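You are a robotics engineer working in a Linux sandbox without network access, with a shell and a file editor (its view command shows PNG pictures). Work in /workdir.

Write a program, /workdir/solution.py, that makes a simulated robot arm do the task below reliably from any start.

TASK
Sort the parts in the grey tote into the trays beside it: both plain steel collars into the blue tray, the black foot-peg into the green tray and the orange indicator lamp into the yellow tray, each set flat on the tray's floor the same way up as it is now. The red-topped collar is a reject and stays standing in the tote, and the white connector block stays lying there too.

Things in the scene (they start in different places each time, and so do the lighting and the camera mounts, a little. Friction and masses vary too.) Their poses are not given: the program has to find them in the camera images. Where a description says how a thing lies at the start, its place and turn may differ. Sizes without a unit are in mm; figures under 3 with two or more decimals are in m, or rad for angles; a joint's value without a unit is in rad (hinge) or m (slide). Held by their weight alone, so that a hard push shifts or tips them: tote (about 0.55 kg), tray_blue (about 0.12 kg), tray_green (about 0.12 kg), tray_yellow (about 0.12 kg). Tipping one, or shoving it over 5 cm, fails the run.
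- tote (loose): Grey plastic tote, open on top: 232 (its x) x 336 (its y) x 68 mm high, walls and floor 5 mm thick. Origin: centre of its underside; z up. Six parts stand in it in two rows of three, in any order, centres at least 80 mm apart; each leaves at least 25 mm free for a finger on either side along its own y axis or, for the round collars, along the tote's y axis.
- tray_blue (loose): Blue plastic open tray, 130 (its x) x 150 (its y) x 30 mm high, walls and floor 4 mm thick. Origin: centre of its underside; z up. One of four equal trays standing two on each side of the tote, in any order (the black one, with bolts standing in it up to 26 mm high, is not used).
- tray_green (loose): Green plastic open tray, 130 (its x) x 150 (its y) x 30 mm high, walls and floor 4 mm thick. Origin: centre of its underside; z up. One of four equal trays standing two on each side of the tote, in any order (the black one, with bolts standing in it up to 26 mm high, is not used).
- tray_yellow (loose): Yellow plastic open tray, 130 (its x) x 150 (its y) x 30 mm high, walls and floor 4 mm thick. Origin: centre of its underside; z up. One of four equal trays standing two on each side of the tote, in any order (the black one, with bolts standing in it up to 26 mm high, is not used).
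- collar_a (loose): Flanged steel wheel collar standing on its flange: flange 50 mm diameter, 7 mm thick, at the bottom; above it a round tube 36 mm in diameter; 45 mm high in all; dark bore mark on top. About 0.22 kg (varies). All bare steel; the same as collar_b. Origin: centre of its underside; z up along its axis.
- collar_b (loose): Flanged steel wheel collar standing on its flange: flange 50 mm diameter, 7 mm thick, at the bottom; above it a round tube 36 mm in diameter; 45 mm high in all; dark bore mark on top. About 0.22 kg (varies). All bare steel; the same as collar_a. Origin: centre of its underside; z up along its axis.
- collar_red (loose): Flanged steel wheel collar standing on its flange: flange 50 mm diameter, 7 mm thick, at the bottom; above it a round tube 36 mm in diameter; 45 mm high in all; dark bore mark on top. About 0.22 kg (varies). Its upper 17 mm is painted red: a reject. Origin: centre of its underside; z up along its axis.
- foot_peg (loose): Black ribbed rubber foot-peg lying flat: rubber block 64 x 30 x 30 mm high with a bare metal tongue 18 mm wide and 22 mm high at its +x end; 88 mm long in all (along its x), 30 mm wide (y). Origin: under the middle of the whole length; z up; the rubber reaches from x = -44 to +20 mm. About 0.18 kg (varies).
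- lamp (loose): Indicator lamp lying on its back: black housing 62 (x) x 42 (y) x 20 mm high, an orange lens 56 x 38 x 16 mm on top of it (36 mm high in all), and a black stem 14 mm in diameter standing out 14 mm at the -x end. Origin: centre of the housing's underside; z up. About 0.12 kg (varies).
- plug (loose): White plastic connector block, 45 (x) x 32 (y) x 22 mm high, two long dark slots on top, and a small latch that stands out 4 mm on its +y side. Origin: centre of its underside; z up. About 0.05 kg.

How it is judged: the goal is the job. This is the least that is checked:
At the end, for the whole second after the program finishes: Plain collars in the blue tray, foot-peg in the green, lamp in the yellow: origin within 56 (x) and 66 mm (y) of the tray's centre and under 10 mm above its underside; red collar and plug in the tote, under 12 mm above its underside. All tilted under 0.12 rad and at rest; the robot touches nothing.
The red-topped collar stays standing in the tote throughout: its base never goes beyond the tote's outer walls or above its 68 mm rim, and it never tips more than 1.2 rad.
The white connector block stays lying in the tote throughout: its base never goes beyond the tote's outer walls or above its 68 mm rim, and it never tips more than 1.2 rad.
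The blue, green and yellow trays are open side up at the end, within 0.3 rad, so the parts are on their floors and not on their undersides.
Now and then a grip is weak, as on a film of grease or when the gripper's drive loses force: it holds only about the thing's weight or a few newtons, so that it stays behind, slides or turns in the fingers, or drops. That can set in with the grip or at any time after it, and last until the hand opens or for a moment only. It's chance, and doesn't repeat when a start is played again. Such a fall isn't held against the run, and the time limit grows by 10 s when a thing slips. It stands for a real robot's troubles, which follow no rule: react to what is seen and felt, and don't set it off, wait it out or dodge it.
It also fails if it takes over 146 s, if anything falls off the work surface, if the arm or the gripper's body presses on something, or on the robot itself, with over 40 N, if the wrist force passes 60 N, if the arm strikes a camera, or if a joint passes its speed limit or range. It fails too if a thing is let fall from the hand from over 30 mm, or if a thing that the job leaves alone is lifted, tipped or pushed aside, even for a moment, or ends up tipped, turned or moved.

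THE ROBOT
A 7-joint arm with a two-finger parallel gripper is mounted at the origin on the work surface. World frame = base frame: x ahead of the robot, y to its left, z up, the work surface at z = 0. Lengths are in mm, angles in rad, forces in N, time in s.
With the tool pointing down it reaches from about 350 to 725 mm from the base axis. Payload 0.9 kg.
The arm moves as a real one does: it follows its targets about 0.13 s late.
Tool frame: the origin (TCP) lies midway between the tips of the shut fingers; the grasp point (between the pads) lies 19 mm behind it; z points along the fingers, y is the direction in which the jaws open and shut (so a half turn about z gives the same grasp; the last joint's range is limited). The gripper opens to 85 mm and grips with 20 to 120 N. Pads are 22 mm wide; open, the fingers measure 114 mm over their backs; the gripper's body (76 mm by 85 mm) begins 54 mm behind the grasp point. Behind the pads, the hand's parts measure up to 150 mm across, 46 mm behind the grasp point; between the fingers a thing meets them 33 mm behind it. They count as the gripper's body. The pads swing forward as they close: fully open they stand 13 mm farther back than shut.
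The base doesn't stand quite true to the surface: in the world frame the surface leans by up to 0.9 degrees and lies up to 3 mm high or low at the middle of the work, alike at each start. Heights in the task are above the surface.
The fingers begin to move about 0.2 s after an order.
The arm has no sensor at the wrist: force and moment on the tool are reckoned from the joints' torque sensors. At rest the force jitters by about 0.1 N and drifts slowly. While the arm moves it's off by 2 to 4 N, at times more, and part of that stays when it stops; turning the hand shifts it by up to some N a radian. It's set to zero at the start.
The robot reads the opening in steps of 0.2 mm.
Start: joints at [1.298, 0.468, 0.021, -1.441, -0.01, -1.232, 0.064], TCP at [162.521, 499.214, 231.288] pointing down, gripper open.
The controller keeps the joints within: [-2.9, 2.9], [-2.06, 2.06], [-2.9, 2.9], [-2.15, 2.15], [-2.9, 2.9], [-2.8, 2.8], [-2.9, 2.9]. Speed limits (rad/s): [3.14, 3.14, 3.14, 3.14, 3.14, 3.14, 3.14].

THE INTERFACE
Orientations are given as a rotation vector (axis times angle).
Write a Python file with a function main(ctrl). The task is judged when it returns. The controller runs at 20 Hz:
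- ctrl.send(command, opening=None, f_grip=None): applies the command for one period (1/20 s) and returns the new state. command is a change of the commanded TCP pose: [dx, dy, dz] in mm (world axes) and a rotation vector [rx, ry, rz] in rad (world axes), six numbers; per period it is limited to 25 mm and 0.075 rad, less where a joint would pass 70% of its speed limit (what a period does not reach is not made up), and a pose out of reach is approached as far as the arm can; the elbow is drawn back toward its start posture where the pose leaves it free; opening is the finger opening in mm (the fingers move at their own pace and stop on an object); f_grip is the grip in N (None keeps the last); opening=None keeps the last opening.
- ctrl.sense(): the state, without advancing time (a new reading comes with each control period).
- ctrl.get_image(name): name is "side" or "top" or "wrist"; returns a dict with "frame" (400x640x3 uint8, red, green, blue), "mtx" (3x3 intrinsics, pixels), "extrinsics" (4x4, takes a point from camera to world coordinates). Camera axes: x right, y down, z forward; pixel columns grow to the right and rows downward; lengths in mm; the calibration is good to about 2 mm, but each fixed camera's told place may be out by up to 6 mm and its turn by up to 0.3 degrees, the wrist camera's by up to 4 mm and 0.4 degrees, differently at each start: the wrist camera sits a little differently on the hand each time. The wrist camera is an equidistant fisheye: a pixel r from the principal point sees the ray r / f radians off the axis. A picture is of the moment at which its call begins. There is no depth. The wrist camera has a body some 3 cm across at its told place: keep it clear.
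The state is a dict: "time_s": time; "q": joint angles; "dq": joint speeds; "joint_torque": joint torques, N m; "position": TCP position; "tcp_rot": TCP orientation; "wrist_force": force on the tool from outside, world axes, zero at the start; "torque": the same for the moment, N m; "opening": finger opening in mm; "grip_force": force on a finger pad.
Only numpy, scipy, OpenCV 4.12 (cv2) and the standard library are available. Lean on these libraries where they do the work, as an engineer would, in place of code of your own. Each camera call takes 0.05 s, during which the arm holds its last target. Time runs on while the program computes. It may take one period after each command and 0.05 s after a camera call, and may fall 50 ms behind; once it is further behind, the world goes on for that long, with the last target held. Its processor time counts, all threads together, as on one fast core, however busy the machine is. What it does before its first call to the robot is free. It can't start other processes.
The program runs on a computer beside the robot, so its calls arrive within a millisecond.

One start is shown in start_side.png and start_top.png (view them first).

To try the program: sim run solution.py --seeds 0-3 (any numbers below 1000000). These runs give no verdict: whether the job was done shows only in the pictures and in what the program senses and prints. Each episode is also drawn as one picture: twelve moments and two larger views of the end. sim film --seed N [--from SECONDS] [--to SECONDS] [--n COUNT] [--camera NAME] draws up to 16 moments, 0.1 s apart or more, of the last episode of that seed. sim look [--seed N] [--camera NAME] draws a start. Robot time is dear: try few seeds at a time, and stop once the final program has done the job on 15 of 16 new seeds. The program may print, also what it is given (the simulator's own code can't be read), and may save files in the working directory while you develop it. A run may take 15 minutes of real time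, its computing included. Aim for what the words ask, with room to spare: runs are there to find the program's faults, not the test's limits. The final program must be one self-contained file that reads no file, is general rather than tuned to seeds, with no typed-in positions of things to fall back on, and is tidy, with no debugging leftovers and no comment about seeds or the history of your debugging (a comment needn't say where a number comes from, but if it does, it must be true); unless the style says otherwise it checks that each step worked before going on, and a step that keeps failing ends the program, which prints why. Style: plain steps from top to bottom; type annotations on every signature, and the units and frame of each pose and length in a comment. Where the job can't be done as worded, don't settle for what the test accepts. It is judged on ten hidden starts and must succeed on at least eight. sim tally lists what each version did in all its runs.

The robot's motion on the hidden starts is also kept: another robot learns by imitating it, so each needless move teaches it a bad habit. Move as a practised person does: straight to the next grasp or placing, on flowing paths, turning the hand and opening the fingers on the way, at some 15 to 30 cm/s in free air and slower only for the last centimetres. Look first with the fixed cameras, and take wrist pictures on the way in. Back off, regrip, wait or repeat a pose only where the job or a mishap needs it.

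View /workdir/start_side.png

View /workdir/start_top.png

```bash
cd /workdir; ls -la; sim --help; sim run --help; sim look --help; sim film --help; nproc; python3 -c "import cv2,scipy,numpy;print(cv2.__version__,scipy.__version__,numpy.__version__)"
```

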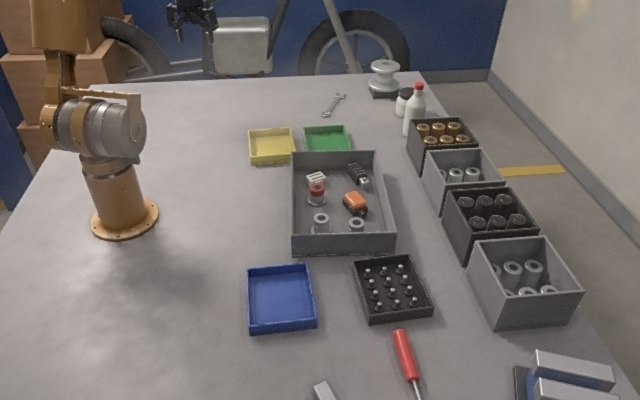

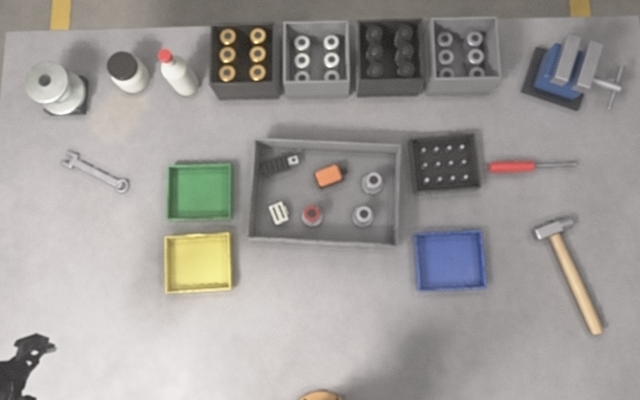

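```text
total 644
drwxr-xr-x  3 agent agent   4096 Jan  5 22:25 .
drwxr-xr-x 23 root  root    4096 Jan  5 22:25 ..
drwxr-xr-x  2 agent agent   4096 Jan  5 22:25 pics
-rw-r--r--  1 agent agent 327901 Jan  1  1970 start_side.png
-rw-r--r--  1 agent agent 313384 Jan  1  1970 start_top.png
usage: sim [-h] {run,look,film,tally} ...

positional arguments:
  {run,look,film,tally}

options:
  -h, --help            show this help message and exit
usage: sim run [-h] [--seeds SEEDS] [--film] program

positional arguments:
  program

options:
  -h, --help     show this help message and exit
  --seeds SEEDS
  --film
usage: sim look [-h] [--seed SEED] [--camera CAMERA]

options:
  -h, --help       show this help message and exit
  --seed SEED
  --camera CAMERA
usage: sim film [-h] [--seed SEED] [--from START] [--to STOP] [--n N]
                [--camera CAMERA]

options:
  -h, --help       show this help message and exit
  --seed SEED
  --from START
  --to STOP
  --n N
  --camera CAMERA
4
4.12.0 1.16.1 2.3.5
```

```bash
cd /workdir; mkdir -p data; cat > cap.py <<'E'
import numpy as np, pickle, time, os
def main(ctrl):
    d={n:ctrl.get_image(n) for n in ("top","side","wrist")}
    d['top2']=ctrl.get_image('top')
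    d['s']=ctrl.sense()
    k=int(abs(d['top']['extrinsics'][0,3])*1000)
    pickle.dump(d,open(f'data/start_{k}.pkl','wb'))
    np.set_printoptions(precision=3,suppress=True)
    print(k,d['s'])
    for n in ("top","side","wrist"): print(n,d[n]['mtx'],d[n]['extrinsics'],d[n].keys())
E
time sim run cap.py --seeds 0-3; ls data pics; sim look --seed 5 --camera top
```

```text
seed 0: ran (1.5 s)
  peaks (forces smoothed over 0.04 s; joint_speed as a share of its limit): {'wrist_N': 0.05, 'joint_speed': 0.0}
  printed:
    286624 {'time_s': 0.2, 'q': array([ 1.298,  0.469,  0.021, -1.441, -0.01 , -1.232,  0.064]), 'dq': array([-0.001,  0.002, -0.   ,  0.005,  0.   ,  0.002, -0.   ]), 'joint_torque': array([  0.319, -21.409,  -0.797,  10.45 ,  -0.452,   0.094,   0.016]), 'position': array([162.458, 499.171, 230.906]), 'tcp_rot': array([ 2.542,  1.846, -0.001]), 'wrist_force': array([-0.099, -0.168, -0.087]), 'torque': array([-0.025, -0.002,  0.01 ]), 'grip_force': 0.0, 'opening': 85.37400000000001}
    top [[502.356   0.    319.092]
     [  0.    502.356 198.213]
     [  0.      0.      1.   ]] [[  -0.007   -0.982    0.19   286.625]
     [  -1.       0.006   -0.007  -19.526]
     [   0.006   -0.19    -0.982 1160.856]
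     [   0.       0.       0.       1.   ]] dict_keys(['frame', 'mtx', 'extrinsics'])
    side [[466.927   0.    320.361]
     [  0.    466.927 205.625]
     [  0.      0.      1.   ]] [[   0.987   -0.078    0.14   346.197]
     [  -0.159   -0.589    0.792 -928.547]
     [   0.021   -0.804   -0.594  715.616]
     [   0.       0.       0.       1.   ]] dict_keys(['frame', 'mtx', 'extrinsics'])
    wrist [[309.707   0.    321.485]
     [  0.    309.707 201.068]
     [  0.      0.      1.   ]] [[  0.951  -0.294  -0.092 194.88 ]
     [ -0.308  -0.908  -0.285 569.604]
     [  0.      0.299  -0.954 373.599]
     [  0.      0.      0.      1.   ]] dict_keys(['frame', 'mtx', 'extrinsics'])
seed 1: ran (1.5 s)
  peaks (forces smoothed over 0.04 s; joint_speed as a share of its limit): {'wrist_N': 0.05, 'joint_speed': 0.0}
  printed:
    268839 {'time_s': 0.2, 'q': array([ 1.298,  0.469,  0.021, -1.441, -0.01 , -1.232,  0.064]), 'dq': array([ 0.001, -0.001,  0.001,  0.003,  0.001, -0.001, -0.   ]), 'joint_torque': array([  0.272, -21.432,  -0.837,  10.469,  -0.478,   0.026,   0.035]), 'position': array([162.46 , 499.17 , 230.905]), 'tcp_rot': array([ 2.542,  1.846, -0.001]), 'wrist_force': array([-0.097, -0.112, -0.098]), 'torque': array([-0.006, -0.003,  0.009]), 'grip_force': 0.0, 'opening': 85.37400000000001}
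    top [[502.356   0.    319.092]
     [  0.    502.356 198.213]
     [  0.      0.      1.   ]] [[  -0.02    -0.98     0.198  268.839]
     [  -1.       0.019   -0.004   -8.859]
     [  -0.      -0.199   -0.98  1181.632]
     [   0.       0.       0.       1.   ]] dict_keys(['frame', 'mtx', 'extrinsics'])
    side [[466.927   0.    320.361]
     [  0.    466.927 205.625]
     [  0.      0.      1.   ]] [[   0.984   -0.115    0.138  345.572]
     [  -0.179   -0.593    0.785 -914.153]
     [  -0.009   -0.797   -0.604  729.962]
     [   0.       0.       0.       1.   ]] dict_keys(['frame', 'mtx', 'extrinsics'])
    wrist [[309.707   0.    321.485]
     [  0.    309.707 201.068]
     [  0.      0.      1.   ]] [[  0.951  -0.294  -0.092 194.881]
     [ -0.308  -0.908  -0.285 569.603]
     [  0.      0.299  -0.954 373.596]
     [  0.      0.      0.      1.   ]] dict_keys(['frame', 'mtx', 'extrinsics'])
seed 2: ran (1.5 s)
  peaks (forces smoothed over 0.04 s; joint_speed as a share of its limit): {'wrist_N': 0.05, 'joint_speed': 0.0}
  printed:
    280197 {'time_s': 0.2, 'q': array([ 1.298,  0.469,  0.021, -1.441, -0.01 , -1.232,  0.064]), 'dq': array([ 0.003,  0.001, -0.002,  0.001,  0.002,  0.001, -0.   ]), 'joint_torque': array([  0.285, -21.416,  -0.843,  10.495,  -0.497,   0.056,  -0.047]), 'position': array([162.458, 499.17 , 230.906]), 'tcp_rot': array([ 2.542,  1.846, -0.001]), 'wrist_force': array([-0.139, -0.301, -0.261]), 'torque': array([ 0.015,  0.009, -0.011]), 'grip_force': 0.0, 'opening': 85.37400000000001}
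    top [[502.356   0.    319.092]
     [  0.    502.356 198.213]
     [  0.      0.      1.   ]] [[   0.014   -0.981    0.194  280.197]
     [  -0.999   -0.02    -0.029    8.12 ]
     [   0.032   -0.193   -0.981 1187.017]
     [   0.       0.       0.       1.   ]] dict_keys(['frame', 'mtx', 'extrinsics'])
    side [[466.927   0.    320.361]
     [  0.    466.927 205.625]
     [  0.      0.      1.   ]] [[   0.984   -0.089    0.152  341.556]
     [  -0.175   -0.616    0.768 -910.124]
     [   0.026   -0.782   -0.622  751.649]
     [   0.       0.       0.       1.   ]] dict_keys(['frame', 'mtx', 'extrinsics'])
    wrist [[309.707   0.    321.485]
     [  0.    309.707 201.068]
     [  0.      0.      1.   ]] [[  0.951  -0.294  -0.092 194.879]
     [ -0.308  -0.908  -0.285 569.608]
     [  0.      0.299  -0.954 373.591]
     [  0.      0.      0.      1.   ]] dict_keys(['frame', 'mtx', 'extrinsics'])
seed 3: ran (1.5 s)
  peaks (forces smoothed over 0.04 s; joint_speed as a share of its limit): {'wrist_N': 0.05, 'joint_speed': 0.0}
  printed:
    293213 {'time_s': 0.2, 'q': array([ 1.298,  0.469,  0.021, -1.441, -0.01 , -1.232,  0.064]), 'dq': array([ 0.002,  0.002,  0.   , -0.002,  0.002,  0.003,  0.001]), 'joint_torque': array([  0.149, -21.422,  -0.885,  10.42 ,  -0.488,  -0.008,  -0.009]), 'position': array([162.46 , 499.169, 230.905]), 'tcp_rot': array([ 2.542,  1.846, -0.001]), 'wrist_force': array([-0.247, -0.156,  0.041]), 'torque': array([-0.005,  0.028,  0.015]), 'grip_force': 0.0, 'opening': 85.37400000000001}
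    top [[502.356   0.    319.092]
     [  0.    502.356 198.213]
     [  0.      0.      1.   ]] [[   0.023   -0.986    0.164  293.213]
     [  -1.      -0.023    0.006   -8.674]
     [  -0.002   -0.164   -0.986 1188.177]
     [   0.       0.       0.       1.   ]] dict_keys(['frame', 'mtx', 'extrinsics'])
    side [[466.927   0.    320.361]
     [  0.    466.927 205.625]
     [  0.      0.      1.   ]] [[   0.985   -0.084    0.15   325.737]
     [  -0.17    -0.595    0.786 -904.69 ]
     [   0.023   -0.8     -0.6    715.931]
     [   0.       0.       0.       1.   ]] dict_keys(['frame', 'mtx', 'extrinsics'])
    wrist [[309.707   0.    321.485]
     [  0.    309.707 201.068]
     [  0.      0.      1.   ]] [[  0.951  -0.294  -0.092 194.88 ]
     [ -0.308  -0.908  -0.285 569.605]
     [  0.      0.299  -0.954 373.598]
     [  0.      0.      0.      1.   ]] dict_keys(['frame', 'mtx', 'extrinsics'])
4 run
data:
start_268839.pkl
start_280197.pkl
start_286624.pkl
start_293213.pkl

pics:
picture: /workdir/pics/look_1.png

real	0m6.921s
user	0m0.023s
sys	0m0.015s
```

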